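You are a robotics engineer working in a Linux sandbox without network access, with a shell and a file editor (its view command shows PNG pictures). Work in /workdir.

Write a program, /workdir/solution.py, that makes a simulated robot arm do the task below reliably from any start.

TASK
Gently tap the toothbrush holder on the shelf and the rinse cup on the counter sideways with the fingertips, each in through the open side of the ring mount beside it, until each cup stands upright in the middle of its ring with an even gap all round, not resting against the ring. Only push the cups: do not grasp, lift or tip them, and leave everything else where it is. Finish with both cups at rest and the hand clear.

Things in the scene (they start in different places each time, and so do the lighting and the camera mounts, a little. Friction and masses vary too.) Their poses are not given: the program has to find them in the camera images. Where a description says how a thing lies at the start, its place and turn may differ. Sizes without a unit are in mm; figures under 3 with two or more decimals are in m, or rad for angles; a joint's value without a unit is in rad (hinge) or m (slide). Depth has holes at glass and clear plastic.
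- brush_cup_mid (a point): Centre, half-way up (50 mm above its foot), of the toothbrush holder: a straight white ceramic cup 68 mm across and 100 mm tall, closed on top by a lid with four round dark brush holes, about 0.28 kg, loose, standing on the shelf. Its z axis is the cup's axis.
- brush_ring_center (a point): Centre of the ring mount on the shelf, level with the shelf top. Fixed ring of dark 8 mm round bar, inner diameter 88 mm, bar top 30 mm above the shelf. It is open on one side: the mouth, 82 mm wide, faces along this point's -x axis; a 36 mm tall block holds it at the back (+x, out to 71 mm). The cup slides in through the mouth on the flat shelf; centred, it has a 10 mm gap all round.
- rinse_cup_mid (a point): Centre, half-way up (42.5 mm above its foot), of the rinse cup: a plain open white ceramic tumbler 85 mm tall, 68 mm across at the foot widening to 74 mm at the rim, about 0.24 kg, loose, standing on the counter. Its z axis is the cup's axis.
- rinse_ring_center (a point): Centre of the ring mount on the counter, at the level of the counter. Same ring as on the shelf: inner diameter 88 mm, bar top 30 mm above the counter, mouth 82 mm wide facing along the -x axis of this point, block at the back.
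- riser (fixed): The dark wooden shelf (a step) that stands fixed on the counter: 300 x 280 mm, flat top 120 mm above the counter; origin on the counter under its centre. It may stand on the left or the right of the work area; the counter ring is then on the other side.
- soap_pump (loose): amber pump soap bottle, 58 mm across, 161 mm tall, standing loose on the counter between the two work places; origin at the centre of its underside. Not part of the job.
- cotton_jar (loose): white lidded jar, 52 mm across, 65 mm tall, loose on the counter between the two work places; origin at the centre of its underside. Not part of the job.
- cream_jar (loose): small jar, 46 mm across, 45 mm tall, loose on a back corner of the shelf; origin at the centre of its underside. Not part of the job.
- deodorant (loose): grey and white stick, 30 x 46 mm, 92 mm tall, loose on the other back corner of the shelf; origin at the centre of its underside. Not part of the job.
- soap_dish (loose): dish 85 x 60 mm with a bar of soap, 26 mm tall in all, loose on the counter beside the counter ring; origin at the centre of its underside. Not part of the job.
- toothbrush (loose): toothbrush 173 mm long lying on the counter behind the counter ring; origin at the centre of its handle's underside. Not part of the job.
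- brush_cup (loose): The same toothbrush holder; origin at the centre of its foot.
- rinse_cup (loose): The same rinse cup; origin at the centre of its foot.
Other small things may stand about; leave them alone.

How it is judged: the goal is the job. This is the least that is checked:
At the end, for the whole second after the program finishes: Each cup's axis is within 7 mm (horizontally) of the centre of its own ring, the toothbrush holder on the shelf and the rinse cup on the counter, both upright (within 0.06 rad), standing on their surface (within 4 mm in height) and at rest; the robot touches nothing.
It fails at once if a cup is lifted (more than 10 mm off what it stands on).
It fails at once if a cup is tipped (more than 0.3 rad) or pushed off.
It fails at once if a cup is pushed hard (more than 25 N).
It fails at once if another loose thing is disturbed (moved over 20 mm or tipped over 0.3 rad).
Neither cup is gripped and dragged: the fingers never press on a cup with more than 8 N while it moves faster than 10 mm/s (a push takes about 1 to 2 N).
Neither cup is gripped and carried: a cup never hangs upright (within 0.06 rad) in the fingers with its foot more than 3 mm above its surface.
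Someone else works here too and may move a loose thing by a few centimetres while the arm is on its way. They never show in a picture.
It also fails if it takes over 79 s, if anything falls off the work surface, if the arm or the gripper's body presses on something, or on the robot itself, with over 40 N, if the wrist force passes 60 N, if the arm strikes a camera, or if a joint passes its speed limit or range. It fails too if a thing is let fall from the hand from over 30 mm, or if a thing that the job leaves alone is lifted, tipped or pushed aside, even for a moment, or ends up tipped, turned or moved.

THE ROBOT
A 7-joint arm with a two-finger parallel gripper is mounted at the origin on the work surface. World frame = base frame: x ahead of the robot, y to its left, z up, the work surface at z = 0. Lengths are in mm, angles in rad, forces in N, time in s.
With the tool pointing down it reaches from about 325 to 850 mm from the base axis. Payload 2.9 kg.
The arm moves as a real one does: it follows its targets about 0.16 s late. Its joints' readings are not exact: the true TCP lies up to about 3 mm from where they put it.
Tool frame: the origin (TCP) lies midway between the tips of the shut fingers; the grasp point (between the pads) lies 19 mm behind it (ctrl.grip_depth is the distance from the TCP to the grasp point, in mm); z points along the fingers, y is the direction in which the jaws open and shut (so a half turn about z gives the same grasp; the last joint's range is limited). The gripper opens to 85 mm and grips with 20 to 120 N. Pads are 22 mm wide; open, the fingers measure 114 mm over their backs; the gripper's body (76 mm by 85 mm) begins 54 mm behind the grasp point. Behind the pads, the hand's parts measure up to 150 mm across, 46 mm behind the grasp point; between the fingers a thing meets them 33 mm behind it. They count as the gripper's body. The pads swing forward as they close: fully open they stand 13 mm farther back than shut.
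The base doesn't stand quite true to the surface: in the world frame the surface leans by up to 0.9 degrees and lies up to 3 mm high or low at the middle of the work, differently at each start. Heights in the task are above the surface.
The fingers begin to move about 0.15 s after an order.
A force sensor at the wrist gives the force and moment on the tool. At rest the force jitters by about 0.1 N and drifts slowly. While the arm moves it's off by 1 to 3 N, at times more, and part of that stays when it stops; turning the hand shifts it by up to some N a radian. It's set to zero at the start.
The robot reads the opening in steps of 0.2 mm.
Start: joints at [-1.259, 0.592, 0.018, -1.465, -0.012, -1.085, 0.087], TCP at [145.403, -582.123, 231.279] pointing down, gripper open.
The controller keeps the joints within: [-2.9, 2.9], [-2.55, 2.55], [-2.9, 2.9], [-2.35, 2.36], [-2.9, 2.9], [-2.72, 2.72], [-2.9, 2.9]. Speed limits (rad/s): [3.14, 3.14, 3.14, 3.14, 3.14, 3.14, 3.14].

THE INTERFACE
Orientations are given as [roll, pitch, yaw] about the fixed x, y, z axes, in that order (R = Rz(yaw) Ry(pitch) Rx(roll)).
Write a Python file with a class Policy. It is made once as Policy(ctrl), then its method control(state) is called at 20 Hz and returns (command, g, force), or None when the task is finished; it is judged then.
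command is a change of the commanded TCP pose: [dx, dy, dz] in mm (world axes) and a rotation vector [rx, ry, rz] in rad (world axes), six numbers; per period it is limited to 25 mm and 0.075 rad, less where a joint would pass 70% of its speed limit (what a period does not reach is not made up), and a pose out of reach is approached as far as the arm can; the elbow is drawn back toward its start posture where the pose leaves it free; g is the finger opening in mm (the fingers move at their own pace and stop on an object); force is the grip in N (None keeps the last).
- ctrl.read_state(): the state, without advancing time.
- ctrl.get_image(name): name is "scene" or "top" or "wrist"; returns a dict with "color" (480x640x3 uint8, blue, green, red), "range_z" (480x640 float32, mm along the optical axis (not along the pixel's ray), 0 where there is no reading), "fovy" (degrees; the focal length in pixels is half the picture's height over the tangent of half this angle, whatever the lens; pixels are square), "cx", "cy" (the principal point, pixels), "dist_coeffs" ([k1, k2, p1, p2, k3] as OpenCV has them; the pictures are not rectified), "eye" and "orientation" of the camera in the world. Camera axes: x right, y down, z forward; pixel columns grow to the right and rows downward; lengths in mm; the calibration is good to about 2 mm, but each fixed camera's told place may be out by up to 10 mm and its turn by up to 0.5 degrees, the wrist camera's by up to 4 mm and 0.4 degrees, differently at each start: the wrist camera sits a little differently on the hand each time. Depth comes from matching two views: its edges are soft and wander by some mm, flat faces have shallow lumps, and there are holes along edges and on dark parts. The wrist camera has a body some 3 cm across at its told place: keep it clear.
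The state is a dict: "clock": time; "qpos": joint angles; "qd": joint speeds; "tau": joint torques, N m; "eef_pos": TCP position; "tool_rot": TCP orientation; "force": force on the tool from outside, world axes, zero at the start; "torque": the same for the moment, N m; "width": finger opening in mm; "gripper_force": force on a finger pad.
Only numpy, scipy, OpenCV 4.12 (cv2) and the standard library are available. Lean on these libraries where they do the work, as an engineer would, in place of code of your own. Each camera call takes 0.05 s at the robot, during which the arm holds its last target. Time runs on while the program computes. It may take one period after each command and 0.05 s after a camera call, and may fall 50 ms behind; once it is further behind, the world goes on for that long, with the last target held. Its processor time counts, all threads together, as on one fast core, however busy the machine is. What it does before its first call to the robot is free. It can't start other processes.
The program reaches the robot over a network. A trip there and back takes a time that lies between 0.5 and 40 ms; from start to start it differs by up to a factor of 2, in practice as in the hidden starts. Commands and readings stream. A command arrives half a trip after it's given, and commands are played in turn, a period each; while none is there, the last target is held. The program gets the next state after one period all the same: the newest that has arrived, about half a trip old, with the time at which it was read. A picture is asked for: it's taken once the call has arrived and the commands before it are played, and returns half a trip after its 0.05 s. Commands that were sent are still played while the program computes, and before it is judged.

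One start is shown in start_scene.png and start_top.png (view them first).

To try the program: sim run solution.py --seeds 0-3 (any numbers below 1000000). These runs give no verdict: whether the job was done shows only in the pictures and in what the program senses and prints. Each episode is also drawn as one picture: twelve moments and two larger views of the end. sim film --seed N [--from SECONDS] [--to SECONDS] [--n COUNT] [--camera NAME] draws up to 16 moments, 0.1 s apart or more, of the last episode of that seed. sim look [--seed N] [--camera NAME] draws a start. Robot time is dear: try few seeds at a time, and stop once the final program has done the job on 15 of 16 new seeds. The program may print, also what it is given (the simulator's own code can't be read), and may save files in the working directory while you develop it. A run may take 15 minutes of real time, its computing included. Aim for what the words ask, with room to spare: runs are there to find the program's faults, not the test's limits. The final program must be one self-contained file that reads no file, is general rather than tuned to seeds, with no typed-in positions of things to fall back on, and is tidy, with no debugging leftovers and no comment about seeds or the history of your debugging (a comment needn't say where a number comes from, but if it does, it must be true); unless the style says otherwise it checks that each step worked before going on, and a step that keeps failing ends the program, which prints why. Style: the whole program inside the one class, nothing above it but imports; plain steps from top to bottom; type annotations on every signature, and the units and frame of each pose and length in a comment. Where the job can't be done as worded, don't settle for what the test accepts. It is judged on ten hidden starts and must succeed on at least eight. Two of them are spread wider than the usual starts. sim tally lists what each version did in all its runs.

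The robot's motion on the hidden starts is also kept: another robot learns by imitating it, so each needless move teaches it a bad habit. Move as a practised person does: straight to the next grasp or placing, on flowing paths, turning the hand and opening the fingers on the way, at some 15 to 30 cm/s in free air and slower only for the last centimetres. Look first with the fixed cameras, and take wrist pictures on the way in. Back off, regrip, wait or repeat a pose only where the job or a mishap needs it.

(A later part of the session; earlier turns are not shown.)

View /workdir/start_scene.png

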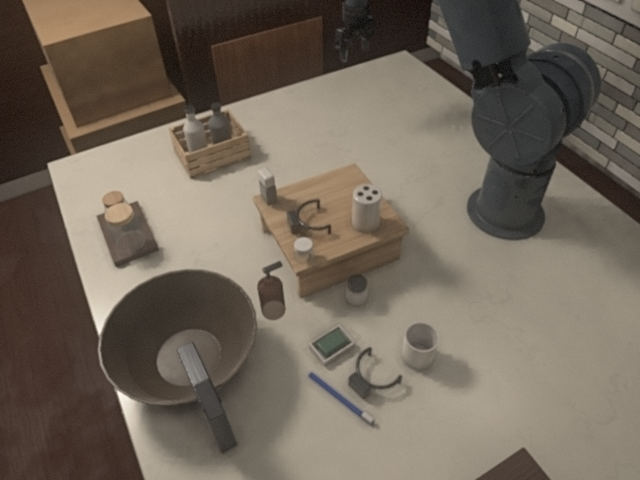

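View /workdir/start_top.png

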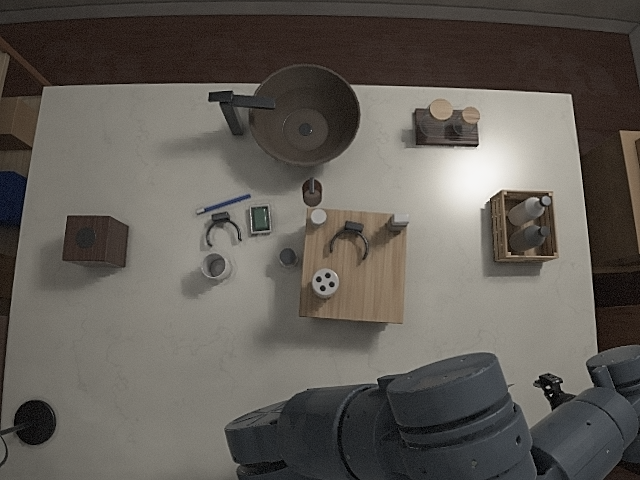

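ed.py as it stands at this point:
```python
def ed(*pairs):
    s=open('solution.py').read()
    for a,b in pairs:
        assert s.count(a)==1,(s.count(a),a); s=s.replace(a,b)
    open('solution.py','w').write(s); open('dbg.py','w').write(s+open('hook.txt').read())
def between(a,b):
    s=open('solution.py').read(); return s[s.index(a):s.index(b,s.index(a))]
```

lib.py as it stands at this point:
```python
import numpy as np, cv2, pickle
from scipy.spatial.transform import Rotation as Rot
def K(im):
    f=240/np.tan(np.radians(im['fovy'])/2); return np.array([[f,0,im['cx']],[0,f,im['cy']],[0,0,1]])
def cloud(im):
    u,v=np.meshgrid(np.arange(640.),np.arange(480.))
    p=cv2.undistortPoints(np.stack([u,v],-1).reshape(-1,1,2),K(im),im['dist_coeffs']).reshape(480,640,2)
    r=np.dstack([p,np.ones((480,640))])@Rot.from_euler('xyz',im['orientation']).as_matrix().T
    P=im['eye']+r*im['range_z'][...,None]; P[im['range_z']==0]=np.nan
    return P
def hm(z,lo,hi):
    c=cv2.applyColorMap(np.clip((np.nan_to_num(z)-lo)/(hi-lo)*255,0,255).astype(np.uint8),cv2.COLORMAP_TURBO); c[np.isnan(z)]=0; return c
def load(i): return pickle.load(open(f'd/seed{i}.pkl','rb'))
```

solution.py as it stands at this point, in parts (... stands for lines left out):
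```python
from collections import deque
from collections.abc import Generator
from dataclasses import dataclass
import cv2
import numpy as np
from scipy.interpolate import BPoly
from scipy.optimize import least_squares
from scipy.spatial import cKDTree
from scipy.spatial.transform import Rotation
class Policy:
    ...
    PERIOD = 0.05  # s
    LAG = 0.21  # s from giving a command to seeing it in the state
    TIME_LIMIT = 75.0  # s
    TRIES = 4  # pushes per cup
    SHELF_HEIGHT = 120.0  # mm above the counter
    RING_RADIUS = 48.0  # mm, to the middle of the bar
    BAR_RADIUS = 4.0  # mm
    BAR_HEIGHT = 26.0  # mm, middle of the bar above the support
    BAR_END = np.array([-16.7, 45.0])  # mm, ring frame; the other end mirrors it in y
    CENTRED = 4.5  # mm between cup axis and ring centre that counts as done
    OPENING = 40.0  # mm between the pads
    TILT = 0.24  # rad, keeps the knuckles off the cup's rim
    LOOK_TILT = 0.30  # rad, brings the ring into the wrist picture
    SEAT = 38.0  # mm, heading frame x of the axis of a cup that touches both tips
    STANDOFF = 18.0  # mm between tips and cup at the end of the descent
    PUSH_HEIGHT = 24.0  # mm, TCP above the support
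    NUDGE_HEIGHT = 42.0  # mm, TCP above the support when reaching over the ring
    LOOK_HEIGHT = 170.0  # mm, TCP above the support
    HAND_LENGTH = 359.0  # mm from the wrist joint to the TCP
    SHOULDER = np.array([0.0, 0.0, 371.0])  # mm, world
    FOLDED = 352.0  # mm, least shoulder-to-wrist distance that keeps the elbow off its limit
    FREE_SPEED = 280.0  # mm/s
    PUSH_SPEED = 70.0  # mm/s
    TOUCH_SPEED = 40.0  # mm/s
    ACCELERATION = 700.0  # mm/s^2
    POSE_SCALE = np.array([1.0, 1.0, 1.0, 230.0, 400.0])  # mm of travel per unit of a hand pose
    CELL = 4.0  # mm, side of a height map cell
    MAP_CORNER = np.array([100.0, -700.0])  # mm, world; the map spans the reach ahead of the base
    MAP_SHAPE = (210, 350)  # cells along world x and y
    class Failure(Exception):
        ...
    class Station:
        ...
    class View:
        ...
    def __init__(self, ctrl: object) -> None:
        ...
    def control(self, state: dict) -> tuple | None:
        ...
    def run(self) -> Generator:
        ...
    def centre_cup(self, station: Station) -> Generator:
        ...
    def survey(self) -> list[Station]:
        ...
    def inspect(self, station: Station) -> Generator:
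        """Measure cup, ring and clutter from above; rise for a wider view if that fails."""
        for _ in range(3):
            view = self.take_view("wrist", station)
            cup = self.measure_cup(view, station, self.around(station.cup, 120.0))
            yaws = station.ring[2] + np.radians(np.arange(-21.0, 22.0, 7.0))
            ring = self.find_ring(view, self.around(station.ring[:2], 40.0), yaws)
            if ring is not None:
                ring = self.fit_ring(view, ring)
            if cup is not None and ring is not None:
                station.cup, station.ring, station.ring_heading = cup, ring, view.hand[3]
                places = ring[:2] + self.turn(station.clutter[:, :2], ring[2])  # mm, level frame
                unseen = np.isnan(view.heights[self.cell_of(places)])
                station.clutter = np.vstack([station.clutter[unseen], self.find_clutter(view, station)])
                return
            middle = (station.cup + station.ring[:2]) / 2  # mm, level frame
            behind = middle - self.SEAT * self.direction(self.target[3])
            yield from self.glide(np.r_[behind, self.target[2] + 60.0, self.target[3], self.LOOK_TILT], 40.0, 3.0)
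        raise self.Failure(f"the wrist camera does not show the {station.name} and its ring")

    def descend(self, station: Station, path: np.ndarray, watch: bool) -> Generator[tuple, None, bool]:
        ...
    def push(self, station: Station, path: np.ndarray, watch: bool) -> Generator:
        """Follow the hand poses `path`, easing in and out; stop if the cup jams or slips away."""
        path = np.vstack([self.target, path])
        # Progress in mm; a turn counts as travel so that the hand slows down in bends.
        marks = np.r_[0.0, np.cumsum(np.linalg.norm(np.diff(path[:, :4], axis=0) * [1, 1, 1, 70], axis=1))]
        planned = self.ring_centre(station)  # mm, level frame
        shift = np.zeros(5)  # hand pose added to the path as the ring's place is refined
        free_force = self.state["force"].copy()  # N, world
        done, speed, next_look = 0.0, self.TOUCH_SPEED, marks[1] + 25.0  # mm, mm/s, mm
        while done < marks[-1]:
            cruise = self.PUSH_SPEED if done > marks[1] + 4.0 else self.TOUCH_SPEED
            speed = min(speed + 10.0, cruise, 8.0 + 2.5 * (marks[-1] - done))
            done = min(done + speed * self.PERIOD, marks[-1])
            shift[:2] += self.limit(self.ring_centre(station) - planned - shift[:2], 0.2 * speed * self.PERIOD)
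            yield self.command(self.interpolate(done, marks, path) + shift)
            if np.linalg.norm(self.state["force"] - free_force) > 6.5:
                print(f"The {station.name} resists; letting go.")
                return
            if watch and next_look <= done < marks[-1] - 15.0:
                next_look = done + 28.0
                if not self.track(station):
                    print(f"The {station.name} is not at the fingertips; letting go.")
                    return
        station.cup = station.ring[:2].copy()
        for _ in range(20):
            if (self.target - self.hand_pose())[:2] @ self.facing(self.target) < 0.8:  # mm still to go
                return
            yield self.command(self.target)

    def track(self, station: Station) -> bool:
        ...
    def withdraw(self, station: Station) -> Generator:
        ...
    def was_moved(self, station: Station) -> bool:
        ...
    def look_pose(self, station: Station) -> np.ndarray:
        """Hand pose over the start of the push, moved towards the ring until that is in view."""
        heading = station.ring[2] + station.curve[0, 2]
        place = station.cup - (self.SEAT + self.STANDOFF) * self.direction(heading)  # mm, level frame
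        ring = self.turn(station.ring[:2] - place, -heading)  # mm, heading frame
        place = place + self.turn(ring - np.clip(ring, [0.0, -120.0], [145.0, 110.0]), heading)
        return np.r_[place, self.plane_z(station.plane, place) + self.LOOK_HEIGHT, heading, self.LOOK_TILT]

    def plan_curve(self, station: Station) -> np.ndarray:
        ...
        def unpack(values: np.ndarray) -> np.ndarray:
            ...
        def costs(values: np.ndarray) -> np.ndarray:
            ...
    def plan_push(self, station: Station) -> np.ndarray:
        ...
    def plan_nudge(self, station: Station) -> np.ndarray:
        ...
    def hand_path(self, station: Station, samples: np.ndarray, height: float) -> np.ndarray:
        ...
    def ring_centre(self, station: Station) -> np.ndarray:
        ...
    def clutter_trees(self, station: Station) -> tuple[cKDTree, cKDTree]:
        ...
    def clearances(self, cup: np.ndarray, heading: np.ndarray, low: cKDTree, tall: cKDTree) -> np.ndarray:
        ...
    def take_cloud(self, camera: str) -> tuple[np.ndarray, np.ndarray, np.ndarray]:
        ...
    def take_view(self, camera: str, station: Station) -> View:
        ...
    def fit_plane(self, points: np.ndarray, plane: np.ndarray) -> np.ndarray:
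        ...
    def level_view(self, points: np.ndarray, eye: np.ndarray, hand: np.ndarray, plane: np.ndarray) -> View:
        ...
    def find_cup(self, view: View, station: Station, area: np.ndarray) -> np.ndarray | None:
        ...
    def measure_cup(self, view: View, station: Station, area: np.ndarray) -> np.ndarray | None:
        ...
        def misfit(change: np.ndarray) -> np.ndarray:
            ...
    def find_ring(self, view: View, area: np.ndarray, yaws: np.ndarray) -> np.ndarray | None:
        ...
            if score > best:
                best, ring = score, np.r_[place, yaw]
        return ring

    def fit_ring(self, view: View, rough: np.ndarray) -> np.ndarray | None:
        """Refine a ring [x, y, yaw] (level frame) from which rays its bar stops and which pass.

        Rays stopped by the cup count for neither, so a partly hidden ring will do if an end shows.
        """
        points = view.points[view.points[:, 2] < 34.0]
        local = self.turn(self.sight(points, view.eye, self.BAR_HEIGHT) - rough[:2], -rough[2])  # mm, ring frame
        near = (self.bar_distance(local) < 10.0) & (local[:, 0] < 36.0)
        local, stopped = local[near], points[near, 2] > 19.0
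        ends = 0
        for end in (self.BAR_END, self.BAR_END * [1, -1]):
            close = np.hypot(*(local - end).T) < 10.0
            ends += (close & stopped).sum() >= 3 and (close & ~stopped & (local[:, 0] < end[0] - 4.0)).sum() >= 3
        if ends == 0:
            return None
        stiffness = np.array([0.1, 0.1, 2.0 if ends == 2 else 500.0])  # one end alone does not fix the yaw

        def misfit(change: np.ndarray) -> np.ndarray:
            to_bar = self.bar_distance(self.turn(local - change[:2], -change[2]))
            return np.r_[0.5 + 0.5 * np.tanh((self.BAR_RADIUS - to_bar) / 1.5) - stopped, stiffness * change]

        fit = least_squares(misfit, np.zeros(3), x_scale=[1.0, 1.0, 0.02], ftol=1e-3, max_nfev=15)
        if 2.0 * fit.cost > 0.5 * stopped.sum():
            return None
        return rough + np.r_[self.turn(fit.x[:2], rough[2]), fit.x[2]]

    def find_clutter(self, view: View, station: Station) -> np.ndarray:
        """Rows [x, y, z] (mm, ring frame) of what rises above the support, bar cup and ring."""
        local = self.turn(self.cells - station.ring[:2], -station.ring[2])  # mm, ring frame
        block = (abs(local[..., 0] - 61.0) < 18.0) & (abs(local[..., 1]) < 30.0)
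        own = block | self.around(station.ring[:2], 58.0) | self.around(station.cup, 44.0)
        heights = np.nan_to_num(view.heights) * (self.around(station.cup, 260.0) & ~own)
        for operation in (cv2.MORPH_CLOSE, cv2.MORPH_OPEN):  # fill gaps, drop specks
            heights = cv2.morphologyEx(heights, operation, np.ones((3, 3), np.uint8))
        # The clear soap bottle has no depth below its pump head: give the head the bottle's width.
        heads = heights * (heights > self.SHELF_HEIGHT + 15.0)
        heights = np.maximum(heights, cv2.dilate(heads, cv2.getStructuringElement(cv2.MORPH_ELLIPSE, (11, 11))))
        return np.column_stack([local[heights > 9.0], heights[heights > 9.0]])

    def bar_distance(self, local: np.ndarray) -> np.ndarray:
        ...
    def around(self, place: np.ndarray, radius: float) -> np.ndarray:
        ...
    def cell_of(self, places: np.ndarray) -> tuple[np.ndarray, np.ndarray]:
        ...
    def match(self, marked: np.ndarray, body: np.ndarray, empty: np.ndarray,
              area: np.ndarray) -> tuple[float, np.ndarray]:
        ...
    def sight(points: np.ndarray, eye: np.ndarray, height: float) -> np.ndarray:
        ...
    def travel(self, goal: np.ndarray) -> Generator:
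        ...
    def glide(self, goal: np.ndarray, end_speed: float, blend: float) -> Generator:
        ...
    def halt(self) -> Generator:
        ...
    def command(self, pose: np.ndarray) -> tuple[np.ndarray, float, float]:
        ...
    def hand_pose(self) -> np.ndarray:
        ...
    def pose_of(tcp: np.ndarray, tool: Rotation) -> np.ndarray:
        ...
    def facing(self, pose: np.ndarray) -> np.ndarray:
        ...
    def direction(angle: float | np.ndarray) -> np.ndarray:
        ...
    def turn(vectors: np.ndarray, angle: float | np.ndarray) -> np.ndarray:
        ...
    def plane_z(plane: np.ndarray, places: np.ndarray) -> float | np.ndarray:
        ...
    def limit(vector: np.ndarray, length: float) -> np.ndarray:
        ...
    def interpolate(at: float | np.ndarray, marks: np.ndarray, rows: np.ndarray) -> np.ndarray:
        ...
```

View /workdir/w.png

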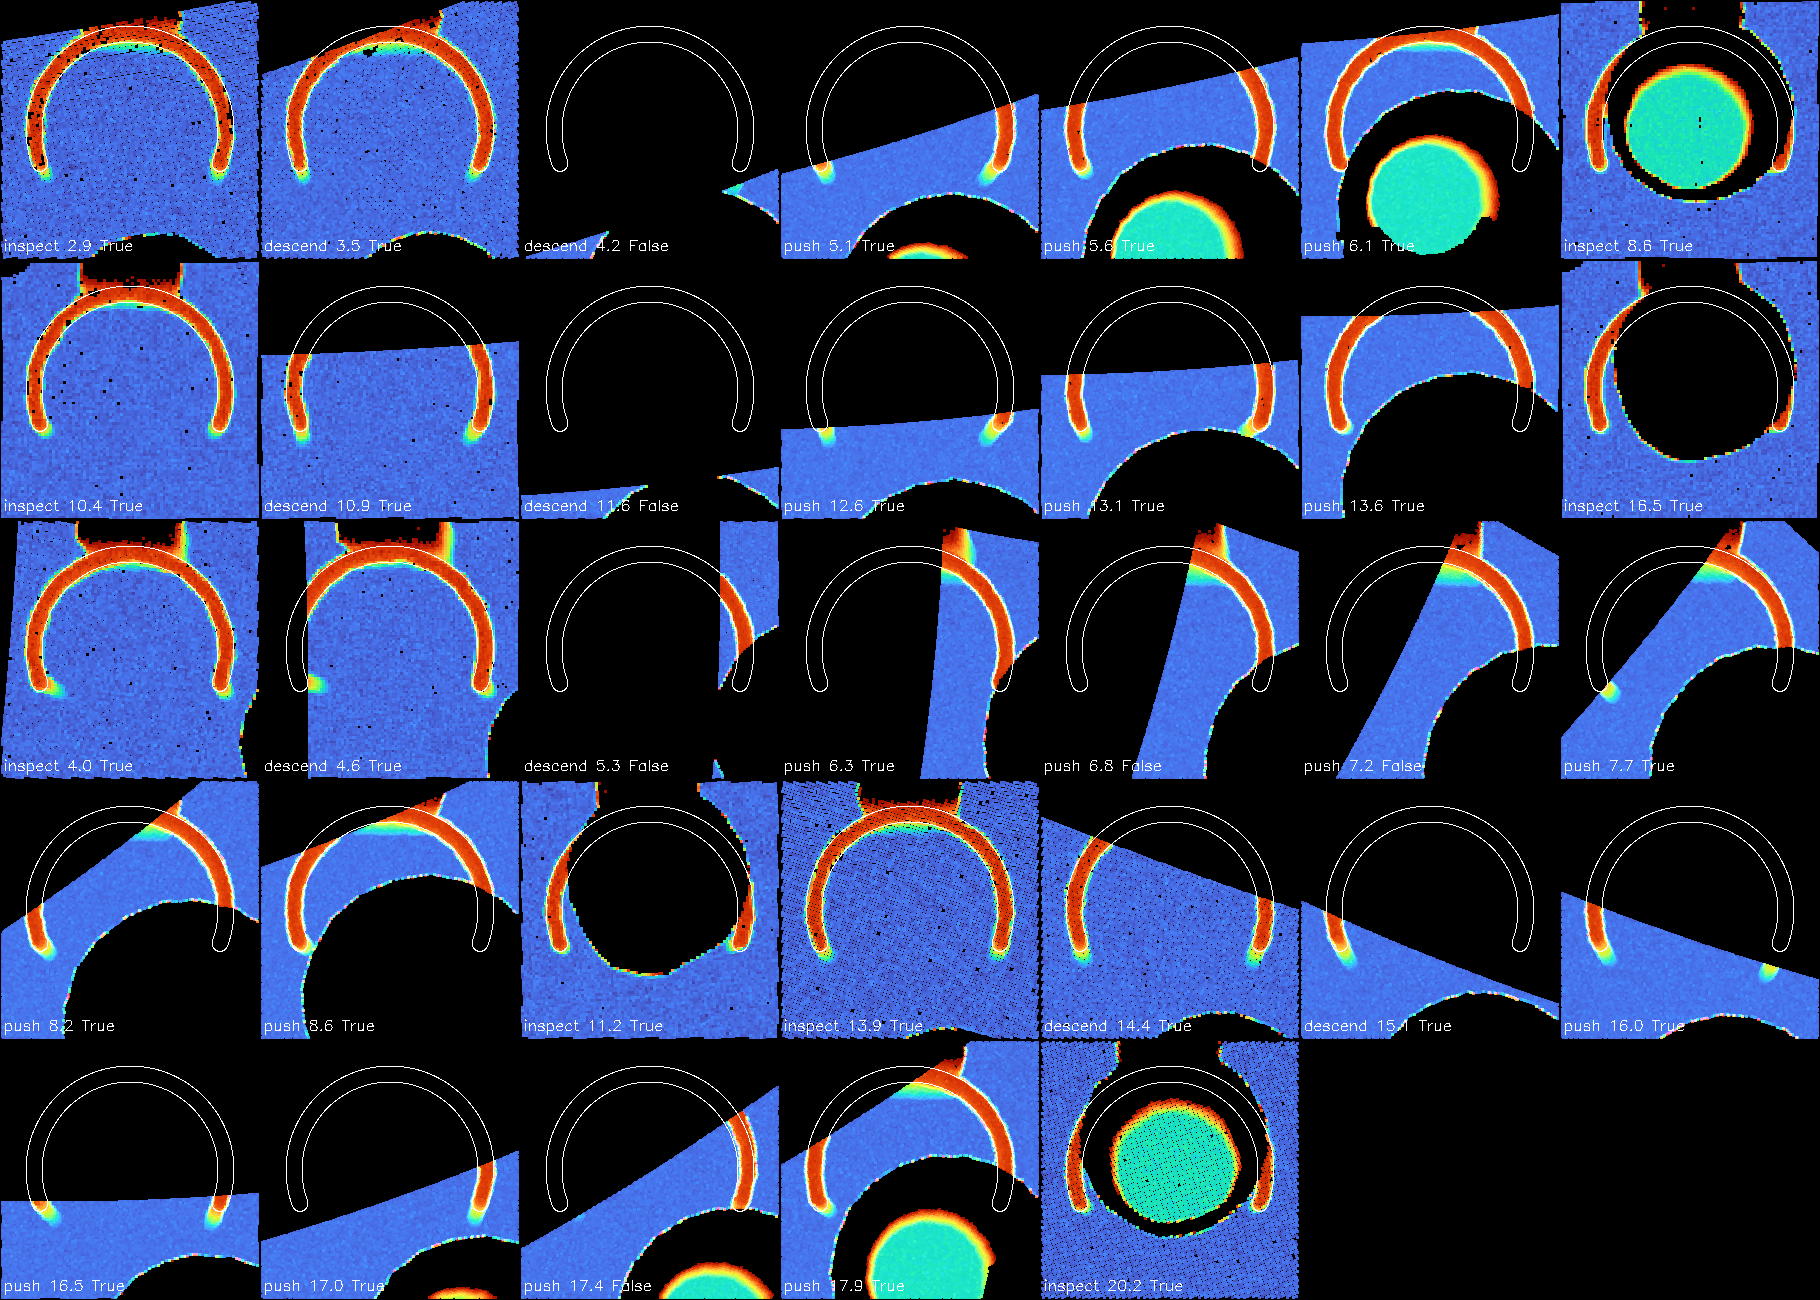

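```bash
cd /workdir; cat > e3.py <<'E'
from ed import *
ed((between('        local = self.turn(self.cells - station.ring','        heights = np.nan_to_num(view.heights) *'),'''        block = station.ring[:2] + 61.0 * self.direction(station.ring[2])  # mm, level frame
        own = np.zeros(self.MAP_SHAPE, bool)
        for place, radius, height in ((station.cup, 45.0, station.height), (station.ring[:2], 58.0, 30.0),
                                      (block, 34.0, 36.0)):  # mm
            # Depth smears from a thing's top edge into its shadow, so the shadow is left out too.
            for spread in np.linspace(1.0, view.eye[2] / (view.eye[2] - height), 3):
                own |= self.around(view.eye[:2] + spread * (place - view.eye[:2]), spread * radius)
'''),
('''        return np.column_stack([local[heights > 9.0], heights[heights > 9.0]])''','''        solid = heights > 9.0
        return np.column_stack([self.turn(self.cells[solid] - station.ring[:2], -station.ring[2]), heights[solid]])'''),
('''                unseen = np.isnan(view.heights[self.cell_of(places)])
                station.clutter = np.vstack([station.clutter[unseen],''','''                gone = view.heights[self.cell_of(places)] < 9.0
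                gone |= np.hypot(*(places - cup).T) < 42.0
                station.clutter = np.vstack([station.clutter[~gone],'''),
('will do if an end shows.','will do.'),
('''        if ends == 0:
''','''        arc = 10 * len(np.unique(np.degrees(np.arctan2(local[stopped, 1], local[stopped, 0])) // 10))  # degrees seen
        if arc < (70 if ends else 110):
'''),
('''        done, speed, next_look = 0.0, self.TOUCH_SPEED, marks[1] + 25.0  # mm, mm/s, mm
''','''        looks = list(np.arange(marks[-1] - 22.0, marks[1] + 20.0, -45.0)) if watch else []  # mm, last first
        done, speed = 0.0, self.TOUCH_SPEED  # mm, mm/s
'''),
('''            if watch and next_look <= done < marks[-1] - 15.0:
                next_look = done + 28.0
''','''            if looks and done >= looks[-1]:
                looks.pop()
'''),
('[145.0, 110.0]','[138.0, 110.0]'))
E
python3 e3.py; sim run dbg.py --seeds 6-7;  sim run dbg.py --seeds 10; sim run dbg.py --seeds 20-21; sim run dbg.py --seeds 30
cat > sp.py <<'E'
from lib import *
import sys
np.set_printoptions(precision=1,suppress=True,linewidth=200)
L,I,M=pickle.load(open(f'd/r{sys.argv[1]}.pkl','rb'))
for a,b in zip(L[::2],L[2::2]):
    if float(sys.argv[2])<a[1]['clock']<float(sys.argv[3]): print('%.2f'%a[1]['clock'],a[0],a[1]['eef_pos'],'v %.0f'%(np.linalg.norm(b[1]['eef_pos']-a[1]['eef_pos'])/(b[1]['clock']-a[1]['clock'])),(a[4]-a[3])[:3],a[1]['force'],' '.join('%.2f'%q for q in a[1]['qpos']))
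E
python3 sp.py 70068 0 11
```

```text
seed 6: ran (18.91 s, 0.25 s of it while the program computed)
  peaks (forces smoothed over 0.04 s; joint_speed as a share of its limit): {'wrist_N': 2.18, 'joint_speed': 0.58}
  printed:
    2.7 inspect x1 [-116.   24.] -> [-112.2   21.1] ring [ 481.1 -238.3   -1.2]
       plan head [20.   1.3] clear [ 46.8  97.2  53.1 132.9 197. ]
         track [-70.9  19.3] cam [-0.4 -0.9] dring [-0.8 -1.2  0.2]
         track [-29.4  -1.7] cam [-0.8 -1.3] dring [ 0.3 -0.  -0. ]
       push F 2.1 pad 0.5 maxerr [3.3 4.8 3.1] enderr [-0.5  0.4] trim [-0.3 -0.3  0.3 -0.   0. ] roll 0.0
    8.3 inspect x1 [0. 0.] -> [0.2 1.4] ring [ 481.  -238.5   -2.2]
    The rinse cup stands 1.4 mm from its ring's centre.
    10.6 inspect x1 [-139.4   29.2] -> [-135.6   38.9] ring [521.7 150.6 -41.1]
       plan head [-25.8  -0.6] clear [ 74.9 106.6 132.9 999.  999. ]
         track [-112.4   24.5] cam [-1.6 -1.3] dring [0. 0. 0.]
         track [-73.6  10.1] cam [-1.8 -1.3] dring [-0.5 -2.2  0.8]
         track [-29.6   0.6] cam [-1.9 -1.1] dring [ 0.3 -0.4 -0. ]
       push F 2.8 pad 0.8 maxerr [1.3 2.7 4.9] enderr [-0.7 -0.2] trim [-1.6 -0.9  0.   0.   0. ] roll 0.2
    17.3 inspect x1 [0. 0.] -> [-1.8  0.3] ring [520.9 149.2 -41.2]
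    The toothbrush holder stands 1.8 mm from its ring's centre.
    recheck 1 [4.  0.2]
    Both cups are centred.
    KEY 70068 t 17.5917 qmax 1.26 0.82 0.74 2.30 0.72 1.14 1.91
seed 7: ran (17.98 s, 0.27 s of it while the program computed)
  peaks (forces smoothed over 0.04 s; joint_speed as a share of its limit): {'wrist_N': 2.35, 'joint_speed': 0.25}
  printed:
    2.6 inspect x1 [-91.5 -57.5] -> [-85.6 -60.6] ring [ 485.4 -262.7  -29.8]
       plan head [55.2  1. ] clear [ 66.5 109.  115.1 143.2 113. ]
         track [-74.4 -39.5] cam [-1.   1.5] dring [0. 0. 0.]
         track [-57.6  -9.7] cam [-1.1  1.3] dring [-0.5 -0.7  0. ]
         track [-36.6   2.3] cam [-1.4  1.3] dring [ 0.5 -0.1 -0. ]
       push F 2.5 pad 0.7 maxerr [5.1 4.8 5.1] enderr [-0.7 -1.4] trim [-0.8 -0.7  6.  -0.   0.7] roll 0.2
    8.6 inspect x1 [0. 0.] -> [-0.7 -0.2] ring [ 484.8 -262.7  -29.9]
    The toothbrush holder stands 0.7 mm from its ring's centre.
    11.0 inspect x1 [-96.    5.2] -> [-92.3   7.6] ring [494.6 327.9  18.9]
       plan head [-5.5 -0. ] clear [ 40.6  95.9  55.5 165.5 226.2]
         track [-73.5   4.1] cam [0.2 1.7] dring [1.1 0.  0.5]
         track [-30.7  -0.6] cam [0.2 1.5] dring [-0.2  0.1 -0. ]
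       push F 1.6 pad 0.3 maxerr [4.  5.6 4.7] enderr [-0.8 -0.7] trim [-0.6 -1.1  5.9  0.   0.5] roll 0.0
    16.3 inspect x1 [0. 0.] -> [-0.9 -0.3] ring [495.1 328.1  19.2]
    The rinse cup stands 0.9 mm from its ring's centre.
    recheck 1 [-8.9 -0.5]
    Both cups are centred.
    KEY 5918 t 16.6583 qmax 1.26 0.81 0.47 2.27 0.42 1.08 1.51
seed 6 drawn, picture: /workdir/pics/film_37_6.png
seed 7 drawn, picture: /workdir/pics/film_37_7.png
2 run
seed 10: ran (18.64 s, 0.24 s of it while the program computed)
  peaks (forces smoothed over 0.04 s; joint_speed as a share of its limit): {'wrist_N': 2.34, 'joint_speed': 0.19}
  printed:
    3.4 inspect x1 [-94.8 -19.7] -> [-93.3 -21.6] ring [ 679.7 -182.    40.3]
       plan head [19.8  0.2] clear [ 59.5 107.4  68.4  95.4 149.4]
         track [-72.5  -4.1] cam [-1.7  2.5] dring [ 0.2 -0.9  0.3]
         track [-28.9   3.2] cam [-1.2  2.7] dring [-0.4 -0.2  0. ]
       push F 1.7 pad 0.6 maxerr [5.1 3.1 5.6] enderr [-0.8 -0.5] trim [-0.7  0.2  0.7 -0.1  0. ] roll 0.1
    8.6 inspect x1 [0. 0.] -> [-2.8  0.2] ring [ 680.3 -181.7   40.9]
    The rinse cup stands 2.9 mm from its ring's centre.
    10.3 inspect x1 [-132.  -92.] -> [-137.7  -71.9] ring [541.  170.5   5.9]
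       plan head [48.   0.9] clear [ 51.7  92.1 105.5 144.4  97.8]
         track [-131.1  -61.6] cam [-2.3  2.7] dring [0. 0. 0.]
         track [-102.6  -28.9] cam [-2.6  2.7] dring [0. 0. 0.]
         track [-70.9  -6.9] cam [-2.6  2.7] dring [ 0.8 -0.7  0. ]
         track [-26.9   0.9] cam [-2.9  2.6] dring [ 0.2  0.4 -0. ]
       push F 2.3 pad 0.6 maxerr [4.3 2.2 2. ] enderr [-0.6 -1. ] trim [-0.5  0.8  0.  -0.   0.2] roll 0.2
    17.0 inspect x1 [0. 0.] -> [-2.4 -0.8] ring [542.1 171.5   4.2]
    The toothbrush holder stands 2.5 mm from its ring's centre.
    recheck 1 [-8.7  2.2]
    Both cups are centred.
    KEY 71350 t 17.325 qmax 1.26 0.91 0.53 2.23 0.44 1.08 1.52
seed 10 drawn, picture: /workdir/pics/film_38_10.png
1 run
seed 20: ran (17.22 s, 0.23 s of it while the program computed)
  peaks (forces smoothed over 0.04 s; joint_speed as a share of its limit): {'wrist_N': 2.65, 'joint_speed': 0.2}
  printed:
    2.6 inspect x1 [-101.5  -36.9] -> [-99.1 -37.9] ring [ 549.8 -269.8  -20. ]
       plan head [32.6  0.7] clear [ 67.2 103.3 119.8 150.7 116.6]
         track [-73.4 -10.1] cam [-1.  -0.7] dring [-0.5 -1.3  0. ]
         track [-30.4   1.3] cam [-0.9 -0.4] dring [-0.1 -0.  -0. ]
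       push F 2.1 pad 0.5 maxerr [2.3 3.1 4.1] enderr [ 0.5 -3.1] trim [-1.1 -2.5  7.7 -0.1  0.9] roll 0.1
    7.9 inspect x1 [0. 0.] -> [-1.2 -3. ] ring [ 549.4 -270.2  -20.6]
    The toothbrush holder stands 3.2 mm from its ring's centre.
    9.6 inspect x1 [-124.6  -15.8] -> [-119.3  -11.7] ring [582.  128.   30.9]
       plan head [-12.6  -0.3] clear [38.7 76.7 28.7 78.2  9.2]
         track [-78.2  -4.8] cam [-0.3 -1.2] dring [ 1.  -1.6  0.6]
         track [-33.3  -1.3] cam [ 0.2 -1.1] dring [ 0.1  0.3 -0. ]
       push F 2.5 pad 0.3 maxerr [3.  3.4 5.5] enderr [-0.8 -0.7] trim [ 0.5 -4.3  8.4  0.1  1. ] roll 0.1
    15.6 inspect x1 [0. 0.] -> [-2.1  0.3] ring [582.7 127.6  31.4]
    The rinse cup stands 2.1 mm from its ring's centre.
    recheck 1 [-2.3 -5.2]
    Both cups are centred.
    KEY 42078 t 15.9 qmax 1.26 0.76 0.26 2.28 0.35 1.08 1.11
seed 21: ran (18.82 s, 0.25 s of it while the program computed)
  peaks (forces smoothed over 0.04 s; joint_speed as a share of its limit): {'wrist_N': 2.49, 'joint_speed': 0.31}
  printed:
    2.6 inspect x1 [-115.9   25.9] -> [-113.    26.9] ring [ 627.2 -315.5  -20.3]
       plan head [-20.3  -0.4] clear [ 47.6 101.2  56.3 134.4 173.1]
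         track [-73.6   7.4] cam [ 1.  -0.8] dring [ 0.8 -0.5 -0.1]
         track [-31.    0.4] cam [ 0.9 -0.5] dring [0.3 0.5 0. ]
       push F 2.8 pad 0.7 maxerr [9.2 2.8 4.2] enderr [-0.7  1.2] trim [-0.7 -0.7  0.2  0.1  0. ] roll 0.0
    8.0 inspect x1 [0. 0.] -> [-1.9  1.1] ring [ 629.1 -315.5  -20.1]
    The rinse cup stands 2.2 mm from its ring's centre.
    10.6 inspect x1 [-100.   104.8] -> [-90.2 107.5] ring [508.6 275.1  42.2]
       plan head [-71.1  -1.6] clear [ 60.7 126.2  93.4 131.   87.1]
         track [-90.6  73.2] cam [-0.3 -0.8] dring [ 1.  -1.1 -0. ]
         track [-80.2  37.5] cam [-0.5 -0.6] dring [ 0.7  0.4 -0. ]
         track [-63.   11.8] cam [-0.6 -0.5] dring [ 0.4  0.8 -0.4]
         track [-32.2  -0.4] cam [-0.6 -0.2] dring [-0.2  0.8 -0. ]
       push F 2.9 pad 0.6 maxerr [3.1 6.4 4.1] enderr [2.3 3.7] trim [-0.7 -5.6 -1.9  0.2 -0.1] roll 0.0
    17.2 inspect x1 [0. 0.] -> [-0.   2.9] ring [510.4 277.3  41.4]
    The toothbrush holder stands 2.9 mm from its ring's centre.
    recheck 1 [-1.4  3.8]
    Both cups are centred.
    KEY 69820 t 17.5083 qmax 1.32 0.85 0.39 2.15 0.24 1.08 1.69
seed 20 drawn, picture: /workdir/pics/film_40_20.png
seed 21 drawn, picture: /workdir/pics/film_40_21.png
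2 run
seed 30: ran (15.86 s, 0.25 s of it while the program computed)
  peaks (forces smoothed over 0.04 s; joint_speed as a share of its limit): {'wrist_N': 2.42, 'joint_speed': 0.38}
  printed:
    2.7 inspect x1 [-91.3  -1.9] -> [-93.8   1.3] ring [ 502.1 -184.8  -30.6]
       plan head [-30.2  -2.8] clear [53.8 48.9 62.5 23.6 95.4]
         track [-73.6  -6. ] cam [-0.7  0.2] dring [-1.1 -1.  -0.3]
         track [-30.3  -0.6] cam [-0.8 -0. ] dring [-0.3  0.1 -0. ]
       push F 2.9 pad 0.5 maxerr [5.6 2.3 2.3] enderr [-0.5  1.2] trim [-1.3 -3.2  1.8 -0.2  0.3] roll 0.1
    7.6 inspect x1 [0. 0.] -> [-0.3  0.9] ring [ 501.9 -184.9  -31.7]
    The rinse cup stands 0.9 mm from its ring's centre.
    9.1 inspect x1 [-100.   20.] -> [-92.4  37. ] ring [580.2 137.6   7.2]
       plan head [-35.   -0.6] clear [ 60.3 122.9  96.  138.   93.8]
         track [-66.1  13.4] cam [-2.  -0.3] dring [-0.1 -1.6  0.6]
         track [-34.1  -2.1] cam [-2.  -0.4] dring [-0.1 -0.3 -0. ]
       push F 2.7 pad 0.5 maxerr [3.1 5.2 7.8] enderr [-0.5  2.4] trim [ 0.6 -3.4 -1.1 -0.1  0.2] roll 0.2
    14.3 inspect x1 [0. 0.] -> [-1.2  1. ] ring [579.8 137.4   6.9]
    The toothbrush holder stands 1.5 mm from its ring's centre.
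    recheck 1 [-2.1  3.4]
    Both cups are centred.
    KEY 18483 t 14.5417 qmax 1.26 0.83 0.47 2.26 0.17 1.08 1.31
seed 30 drawn, picture: /workdir/pics/film_41_30.png
1 run
0.06 travel [ 146.4 -581.8  231. ] v 1 [-0.1 -0.   0. ] [-0.   0.   0.2] -1.26 0.59 0.02 -1.47 -0.01 -1.08 0.09
0.48 travel [ 146.6 -581.9  231.1] v 10 [-0.1 -0.5  0.2] [-0.   0.  -0.2] -1.26 0.59 0.02 -1.46 -0.01 -1.08 0.09
0.58 travel [ 146.6 -582.   232. ] v 40 [-0.3 -0.7  1.1] [-0.  -0.2 -0.1] -1.26 0.59 0.02 -1.47 -0.01 -1.08 0.08
0.68 travel [ 149.5 -579.3  232.3] v 127 [ 0.7 -1.6  1.9] [-0.1 -1.   0.5] -1.25 0.58 0.02 -1.48 -0.01 -1.07 0.07
0.78 travel [ 154.9 -568.1  229.5] v 150 [ 0.8 -0.2  0.4] [-1.1 -0.7  0.7] -1.24 0.56 0.02 -1.52 -0.01 -1.04 0.04
0.88 travel [ 161.8 -554.9  228. ] v 177 [ 0.3 -0.4  0.8] [ 0.3 -0.7  0.5] -1.22 0.54 0.02 -1.57 -0.01 -1.00 -0.01
0.98 travel [ 169.3 -538.9  226.3] v 180 [-0.4  0.1  1.5] [-0.6  0.2  0.1] -1.20 0.51 0.02 -1.63 -0.01 -0.96 -0.06
1.08 travel [ 176.2 -522.4  224.6] v 190 [-2.8 -0.8  2.7] [-0.4 -0.  -0.5] -1.18 0.47 0.02 -1.69 -0.01 -0.92 -0.11
1.18 travel [ 185.  -505.7  222.3] v 204 [-2.5  0.1  2.9] [0.1 0.2 0.9] -1.15 0.45 0.02 -1.75 -0.01 -0.87 -0.16
1.28 travel [ 195.1 -488.1  219.4] v 201 [-1.8  0.   2.6] [ 0.7 -0.7  0.2] -1.13 0.42 0.03 -1.81 -0.00 -0.83 -0.22
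1.38 travel [ 204.7 -470.8  216.6] v 201 [-1.6 -0.2  2.5] [ 0.2 -0.6 -0.3] -1.11 0.39 0.04 -1.86 0.01 -0.80 -0.28
1.48 travel [ 214.5 -453.4  213.7] v 201 [-1.2 -0.3  2.4] [-0.4 -0.2  0.1] -1.09 0.37 0.05 -1.91 0.02 -0.76 -0.34
1.58 travel [ 224.2 -436.   210.8] v 201 [-1.  -0.3  2.3] [-0.2 -0.7  0.6] -1.07 0.34 0.06 -1.95 0.03 -0.73 -0.40
1.68 travel [ 234.  -418.6  208. ] v 202 [-0.3 -0.4  1.7] [-0.8 -0.4 -0.5] -1.06 0.32 0.07 -1.99 0.05 -0.70 -0.47
1.78 travel [ 243.8 -401.2  205.1] v 203 [ 0.2 -0.4  1.2] [-0.6  0.9 -0. ] -1.04 0.30 0.08 -2.03 0.07 -0.67 -0.54
1.88 travel [ 253.7 -383.8  201.9] v 204 [ 0.6 -0.5  0.8] [-1.1  0.2  0.1] -1.03 0.28 0.09 -2.07 0.09 -0.64 -0.60
1.98 travel [ 263.6 -366.3  198.6] v 203 [ 0.9 -0.6  0.6] [-0.6  0.1 -0.4] -1.01 0.27 0.11 -2.10 0.11 -0.62 -0.67
2.08 travel [ 273.5 -348.8  195.4] v 202 [ 0.2 -2.3  0.7] [-1.   0.4 -0.1] -1.00 0.26 0.12 -2.13 0.14 -0.59 -0.74
2.18 travel [ 283.3 -331.4  192.4] v 202 [ 0.5 -2.4  0.6] [ 0.1  0.1 -1.1] -0.98 0.24 0.14 -2.16 0.17 -0.58 -0.82
2.28 travel [ 293.  -313.9  189.5] v 202 [ 0.7 -2.4  0.5] [-0.3  0.1  0.5] -0.97 0.23 0.16 -2.18 0.20 -0.56 -0.90
2.38 travel [ 302.7 -296.5  186.6] v 198 [ 0.9 -2.4  0.4] [-0.9  0.4 -0.4] -0.96 0.23 0.18 -2.20 0.24 -0.55 -0.98
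2.48 travel [ 312.1 -279.3  183.7] v 177 [ 1.7 -0.9  0.1] [-0.5 -0.4  0.7] -0.95 0.22 0.20 -2.22 0.27 -0.54 -1.06
2.58 travel [ 320.5 -263.9  181.2] v 145 [ 1.1 -1.9  0.1] [-0.2 -0.2  0.4] -0.93 0.22 0.21 -2.23 0.30 -0.54 -1.13
2.68 descend [ 327.3 -251.3  179.3] v 90 [ 1.4 -1.3  0.2] [-0.3  0.4 -0.4] -0.92 0.22 0.22 -2.24 0.33 -0.53 -1.19
2.85 descend [ 334.8 -238.4  178.5] v 61 [ 0.8 -3.5  1.8] [-0.5 -0.4  0.1] -0.90 0.22 0.22 -2.24 0.36 -0.53 -1.25
2.95 descend [ 337.6 -233.2  177. ] v 90 [ 1.5 -2.3  1.6] [-0.8 -0.4  0.3] -0.89 0.22 0.22 -2.24 0.37 -0.53 -1.28
3.05 descend [ 339.1 -227.3  170.4] v 113 [ 2.3  0.3 -1.7] [-0.1  0.5  0.6] -0.88 0.24 0.22 -2.25 0.38 -0.51 -1.32
3.15 descend [ 336.5 -225.1  159.6] v 170 [ 1.8 -0.7 -3.4] [-0.1  1.2  0.7] -0.87 0.26 0.21 -2.26 0.39 -0.49 -1.35
3.32 descend [ 322.9 -228.   134.9] v 124 [ 0.3 -1.4 -3.5] [-0.7 -0.3 -0.6] -0.86 0.32 0.18 -2.27 0.40 -0.44 -1.38
3.42 descend [ 316.8 -229.7  124.2] v 149 [ 2.   1.4 -2. ] [-0.7  0.6  1.2] -0.86 0.35 0.17 -2.28 0.40 -0.41 -1.40
3.52 descend [ 312.7 -233.7  110.5] v 199 [ 2.3  0.2 -4.4] [-0.2 -1.  -0.1] -0.85 0.38 0.16 -2.28 0.42 -0.37 -1.42
3.62 descend [ 310.8 -235.2   90.7] v 215 [ 3.7  1.  -6. ] [-0.2 -0.2  0.5] -0.85 0.43 0.16 -2.29 0.44 -0.32 -1.45
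3.72 descend [ 310.4 -234.4   69.2] v 184 [ 1.8  1.6 -2.9] [-0.8 -0.3 -0.7] -0.86 0.49 0.17 -2.29 0.47 -0.27 -1.48
3.82 descend [ 312.6 -232.2   51.1] v 110 [ 0.5  2.3 -2.4] [-0.4 -0.6 -0.4] -0.87 0.54 0.19 -2.29 0.49 -0.22 -1.51
3.98 push [ 315.  -230.3   33. ] v 30 [-0.6  2.9 -2.5] [-0.3  0.  -1. ] -0.88 0.58 0.21 -2.30 0.52 -0.17 -1.54
4.08 push [ 315.1 -229.6   30. ] v 5 [-1.6  3.1 -0.3] [-0.7 -0.4 -0.3] -0.88 0.59 0.21 -2.30 0.52 -0.16 -1.55
4.18 push [ 315.4 -229.2   30.1] v 46 [-2.7  2.9 -0.2] [-1.1 -1.1  0.2] -0.88 0.59 0.21 -2.30 0.53 -0.16 -1.55
4.28 push [ 318.6 -225.8   30.3] v 57 [-3.   4.8 -0.4] [-0.7  1.3 -0.3] -0.87 0.59 0.21 -2.30 0.53 -0.16 -1.54
4.38 push [ 324.1 -227.4   30.7] v 49 [-1.3  1.6 -0.1] [-0.5  0.1  0.1] -0.86 0.59 0.21 -2.29 0.54 -0.16 -1.54
4.48 push [ 328.9 -228.1   30.5] v 40 [-0.6 -0.6 -0.4] [-0.2 -1.  -0.3] -0.84 0.60 0.20 -2.28 0.54 -0.16 -1.53
4.58 push [ 331.7 -225.3   30. ] v 40 [-2.3  0.5 -0.8] [-0.6 -0.5  0.1] -0.83 0.60 0.19 -2.27 0.55 -0.17 -1.52
4.68 push [ 334.1 -222.    29.9] v 54 [-2.6  2.4 -0.9] [-1.3 -0.7  0.3] -0.81 0.60 0.18 -2.27 0.57 -0.17 -1.50
4.78 push [ 337.3 -217.6   30. ] v 54 [-3.2  4.7 -0.7] [-0.7 -0.   0.5] -0.79 0.60 0.17 -2.26 0.60 -0.17 -1.46
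4.88 push [ 342.4 -215.7   30. ] v 58 [-2.5  4.5 -0.7] [-0.3  0.1 -0.4] -0.76 0.61 0.15 -2.26 0.63 -0.16 -1.42
4.98 push [ 347.9 -214.    30. ] v 60 [-2.1  4.3 -0.6] [-0.7 -0.2 -0.7] -0.72 0.61 0.13 -2.25 0.65 -0.15 -1.38
5.08 push [ 353.8 -212.8   30. ] v 63 [-1.6  4.2 -0.5] [-0.4 -0.2 -0.3] -0.69 0.62 0.11 -2.24 0.68 -0.14 -1.33
5.18 push [ 360.1 -212.3   29.9] v 72 [-0.6  3.8 -0.4] [-1.2 -0.2 -0.7] -0.65 0.62 0.08 -2.22 0.70 -0.14 -1.29
5.28 push [ 367.2 -213.8   29.9] v 85 [ 0.7  1.8 -0.3] [-0.7  0.7 -0.6] -0.61 0.63 0.06 -2.20 0.72 -0.14 -1.25
5.46 push [ 380.2 -221.    30.1] v 30 [ 1.9 -2.5 -0.2] [ 0.5 -0.6  0.3] -0.56 0.65 0.02 -2.17 0.72 -0.15 -1.19
5.56 push [ 383.  -221.7   29.7] v 58 [ 0.2 -1.  -0.5] [-1.2  0.   0.5] -0.55 0.66 0.01 -2.15 0.72 -0.16 -1.17
5.66 push [ 387.9 -224.7   30. ] v 79 [ 1.3 -1.2 -0.1] [-0.6  0.7  0. ] -0.54 0.66 -0.01 -2.14 0.72 -0.17 -1.16
5.76 push [ 394.3 -229.4   30.2] v 69 [ 1.5 -2.1  0.2] [-1.4  0.1  0. ] -0.54 0.67 -0.02 -2.12 0.70 -0.18 -1.15
5.86 push [ 400.3 -232.6   29.9] v 67 [ 1.4 -1.9 -0. ] [-1.   0.2 -0.1] -0.53 0.68 -0.02 -2.10 0.68 -0.20 -1.14
5.96 push [ 406.4 -235.4   29.7] v 69 [ 1.2 -1.8 -0.1] [-0.8  0.2  0.6] -0.53 0.68 -0.03 -2.08 0.66 -0.21 -1.13
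6.06 push [ 412.9 -237.8   29.7] v 59 [ 0.9 -1.6 -0. ] [-1.  -0.1  0.4] -0.52 0.69 -0.03 -2.06 0.65 -0.22 -1.12
6.22 push [ 422.5 -239.9   29.5] v 31 [ 0.5 -1.  -0.1] [-0.5 -0.1  0.4] -0.51 0.70 -0.03 -2.04 0.62 -0.24 -1.11
6.33 push [ 425.7 -240.1   29.5] v 46 [-0.1 -0.5  0. ] [-1.  0. -0.] -0.51 0.70 -0.03 -2.03 0.61 -0.24 -1.10
6.42 push [ 430.3 -239.8   29.6] v 37 [ 0.4 -0.3  0.2] [-0.6  0.3 -0.1] -0.50 0.71 -0.04 -2.02 0.60 -0.25 -1.09
6.53 push [ 433.9 -239.4   29.5] v 26 [ 0.2 -0.1  0.2] [-0.9 -0.1 -0.5] -0.49 0.71 -0.04 -2.01 0.59 -0.25 -1.08
6.62 push [ 436.5 -239.1   29.4] v 20 [0.1 0.  0.1] [-0.8 -0.4 -0.4] -0.49 0.71 -0.04 -2.01 0.59 -0.25 -1.07
6.72 push [ 438.5 -239.    29.5] v 14 [-0.3 -0.1  0.1] [-0.4  0.2 -0.4] -0.48 0.71 -0.04 -2.00 0.58 -0.26 -1.06
6.83 push [ 439.9 -239.2   29.5] v 9 [-0.7 -0.5  0.2] [-0.6  0.  -0.3] -0.48 0.71 -0.04 -2.00 0.58 -0.26 -1.05
6.92 push [ 440.7 -239.5   29.6] v 5 [-1.3 -0.9  0.3] [-0.6  0.1 -0.1] -0.48 0.71 -0.04 -2.00 0.57 -0.26 -1.05
7.03 push [ 440.8 -240.1   29.7] v 5 [-2.2 -1.5  0.4] [-0.7  0.2 -0. ] -0.48 0.71 -0.04 -2.00 0.57 -0.26 -1.04
7.12 push [ 440.7 -240.5   29.7] v 22 [-2.7 -2.   0.5] [-0.9 -0.3  0.1] -0.48 0.71 -0.04 -2.00 0.56 -0.26 -1.03
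7.22 push [ 442.1 -238.9   29.4] v 22 [-1.2 -0.4  0.1] [-0.6 -0.3 -0. ] -0.48 0.71 -0.03 -2.00 0.56 -0.26 -1.03
7.33 withdraw [ 443.5 -237.2   29. ] v 17 [ 0.3  1.1 -0.2] [-0.7 -0.1  0.4] -0.48 0.71 -0.03 -2.00 0.55 -0.26 -1.03
7.42 withdraw [ 444.6 -235.9   28.8] v 65 [ 1.3  2.3 -0.5] [ 0.2 -0.   0.6] -0.48 0.71 -0.03 -2.00 0.55 -0.26 -1.02
7.53 withdraw [ 438.6 -234.5   26.6] v 131 [-0.2  3.6 -3.5] [ 0.3 -0.2 -1.2] -0.49 0.71 -0.02 -2.01 0.55 -0.25 -1.03
7.62 withdraw [ 425.7 -235.3   28.4] v 147 [-0.5  2.8 -4.1] [ 0.  -0.  -1.3] -0.51 0.70 -0.01 -2.04 0.55 -0.24 -1.04
7.72 withdraw [ 413.9 -237.2   37.1] v 161 [-1.6  1.  -1.9] [-1.   0.1 -0.3] -0.54 0.67 0.00 -2.07 0.55 -0.24 -1.06
7.83 withdraw [ 409.2 -241.1   51.9] v 187 [ 2.6 -2.9  0. ] [-1.2 -1.5 -0.5] -0.55 0.63 0.00 -2.09 0.55 -0.24 -1.07
7.92 withdraw [ 406.4 -239.2   70.3] v 238 [ 4.9 -0.7 -0.4] [ 0.6  1.7 -0.8] -0.55 0.58 -0.01 -2.10 0.54 -0.27 -1.06
8.03 withdraw [ 401.1 -241.6   93.4] v 249 [ 0.6 -2.9 -1.7] [-0.4 -1.  -0.7] -0.54 0.53 -0.04 -2.10 0.52 -0.32 -1.04
8.12 withdraw [ 397.9 -239.   117.9] v 251 [-4.1 -0.1  1.1] [-1.6  0.1  0.1] -0.52 0.48 -0.07 -2.10 0.50 -0.37 -1.01
8.22 withdraw [ 400.8 -239.2  142.8] v 203 [-3.  -0.6  1. ] [0.  0.3 0.3] -0.49 0.43 -0.09 -2.08 0.47 -0.42 -0.98
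8.32 travel [ 402.6 -239.1  163. ] v 129 [-2.6 -0.6  0.8] [-0.5 -0.2  1. ] -0.48 0.40 -0.11 -2.07 0.45 -0.47 -0.96
8.49 travel [ 404.5 -238.8  184.4] v 60 [-2.4 -0.4 -0.1] [-0.2 -0.2  0.8] -0.46 0.36 -0.13 -2.05 0.43 -0.51 -0.93
8.59 travel [ 405.1 -236.6  189.9] v 99 [-2.3  0.8 -0.2] [-0.7 -0.8 -0.3] -0.44 0.35 -0.15 -2.04 0.42 -0.53 -0.90
8.69 travel [ 406.6 -230.   197.1] v 161 [-1.3  0.9 -1.7] [-1.6 -0.6 -0.1] -0.40 0.34 -0.16 -2.04 0.40 -0.54 -0.85
8.79 travel [ 412.3 -219.2  207.6] v 224 [ 3.5 -0.9  1.3] [ 0.9 -1.7  0.7] -0.34 0.32 -0.19 -2.04 0.38 -0.54 -0.76
8.89 travel [ 411.9 -197.6  213.5] v 240 [ 1.5 -0.2  0.6] [-1.9 -0.1 -0.1] -0.24 0.30 -0.23 -2.06 0.35 -0.53 -0.64
8.99 travel [ 413.7 -174.3  218.6] v 255 [1.7 1.2 1.5] [ 0.1 -0.2  0.4] -0.12 0.29 -0.28 -2.08 0.31 -0.51 -0.48
9.09 travel [ 415.4 -149.2  223. ] v 260 [1.  1.3 1.5] [0.  0.3 0. ] 0.02 0.28 -0.33 -2.09 0.26 -0.50 -0.31
9.19 travel [ 417.3 -123.8  228.2] v 264 [ 0.7 -0.7  1.7] [-0.  -0.6  0.4] 0.18 0.28 -0.40 -2.10 0.21 -0.49 -0.13
9.29 travel [419.4 -98.5 235.2] v 251 [ 1.5 -0.3  4.2] [ 0.2 -0.2  0.6] 0.33 0.29 -0.46 -2.10 0.17 -0.48 0.05
9.39 travel [419.3 -73.5 238. ] v 246 [ 0.1 -0.3  2.7] [ 0.4 -0.3 -0.5] 0.48 0.30 -0.53 -2.10 0.14 -0.48 0.22
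9.49 travel [419.5 -49.  240.2] v 253 [-1.1 -0.7  0.7] [-0.2  0.2 -0.5] 0.62 0.33 -0.59 -2.09 0.12 -0.49 0.38
9.59 travel [420.7 -24.  243.8] v 253 [-1.4 -0.6 -0. ] [ 0.1 -0.2 -0. ] 0.74 0.36 -0.64 -2.07 0.10 -0.52 0.52
9.69 travel [422.4   0.9 247.6] v 252 [-1.1  1.9  0. ] [-0.3 -0.6 -0.4] 0.85 0.39 -0.68 -2.04 0.10 -0.55 0.65
9.79 travel [423.8  25.7 251.6] v 248 [-1.2  1.8 -0.3] [0.1 0.2 0.7] 0.94 0.42 -0.70 -2.01 0.10 -0.59 0.77
9.89 travel [425.6  50.1 255.9] v 247 [-0.9  1.2 -0.3] [-0.5  0.8 -0.3] 1.01 0.46 -0.72 -1.97 0.10 -0.64 0.89
9.99 travel [427.5  74.3 260.5] v 247 [-0.5  0.5 -0. ] [-0.8 -0.1 -0.7] 1.07 0.49 -0.74 -1.93 0.10 -0.69 0.99
10.09 travel [429.6  98.5 265.1] v 250 [ 0.1 -0.3  0.2] [-0.5  0.2  0.8] 1.12 0.52 -0.74 -1.88 0.10 -0.74 1.09
10.19 travel [431.2 123.  269.5] v 227 [0.4 1.8 0.6] [-0.6  0.4 -0.6] 1.15 0.55 -0.74 -1.83 0.10 -0.79 1.19
10.29 travel [433.7 144.8 275.4] v 243 [ 1.3 -1.4  2.2] [ 0.  -0.8  0.2] 1.18 0.57 -0.74 -1.77 0.11 -0.85 1.28
10.39 travel [435.9 168.5 280.3] v 250 [ 1.9 -2.3  2.7] [-1.  -0.2 -1. ] 1.20 0.60 -0.73 -1.72 0.11 -0.91 1.36
10.49 travel [437.7 193.1 284.2] v 220 [2.2 0.2 2.8] [-0.6  1.4 -0.2] 1.21 0.63 -0.72 -1.66 0.11 -0.96 1.44
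10.59 travel [439.2 214.9 287.5] v 173 [ 2.3 -0.7  2.2] [-0.  -0.5  0.2] 1.21 0.65 -0.70 -1.60 0.11 -1.01 1.51
10.76 descend [439.4 243.5 290.8] v 89 [ 0.6 -0.1  0.6] [-0.3  0.4 -0.2] 1.21 0.67 -0.67 -1.53 0.11 -1.08 1.60
10.86 descend [438.5 252.4 291.5] v 125 [-0.8 -0.4 -0.1] [ 0.1 -1.1  0.3] 1.21 0.67 -0.66 -1.51 0.11 -1.10 1.63
10.96 descend [436.9 264.8 290.9] v 172 [-1.7 -0.   0.6] [-0.5 -0.4  1. ] 1.21 0.68 -0.64 -1.49 0.11 -1.12 1.67
```

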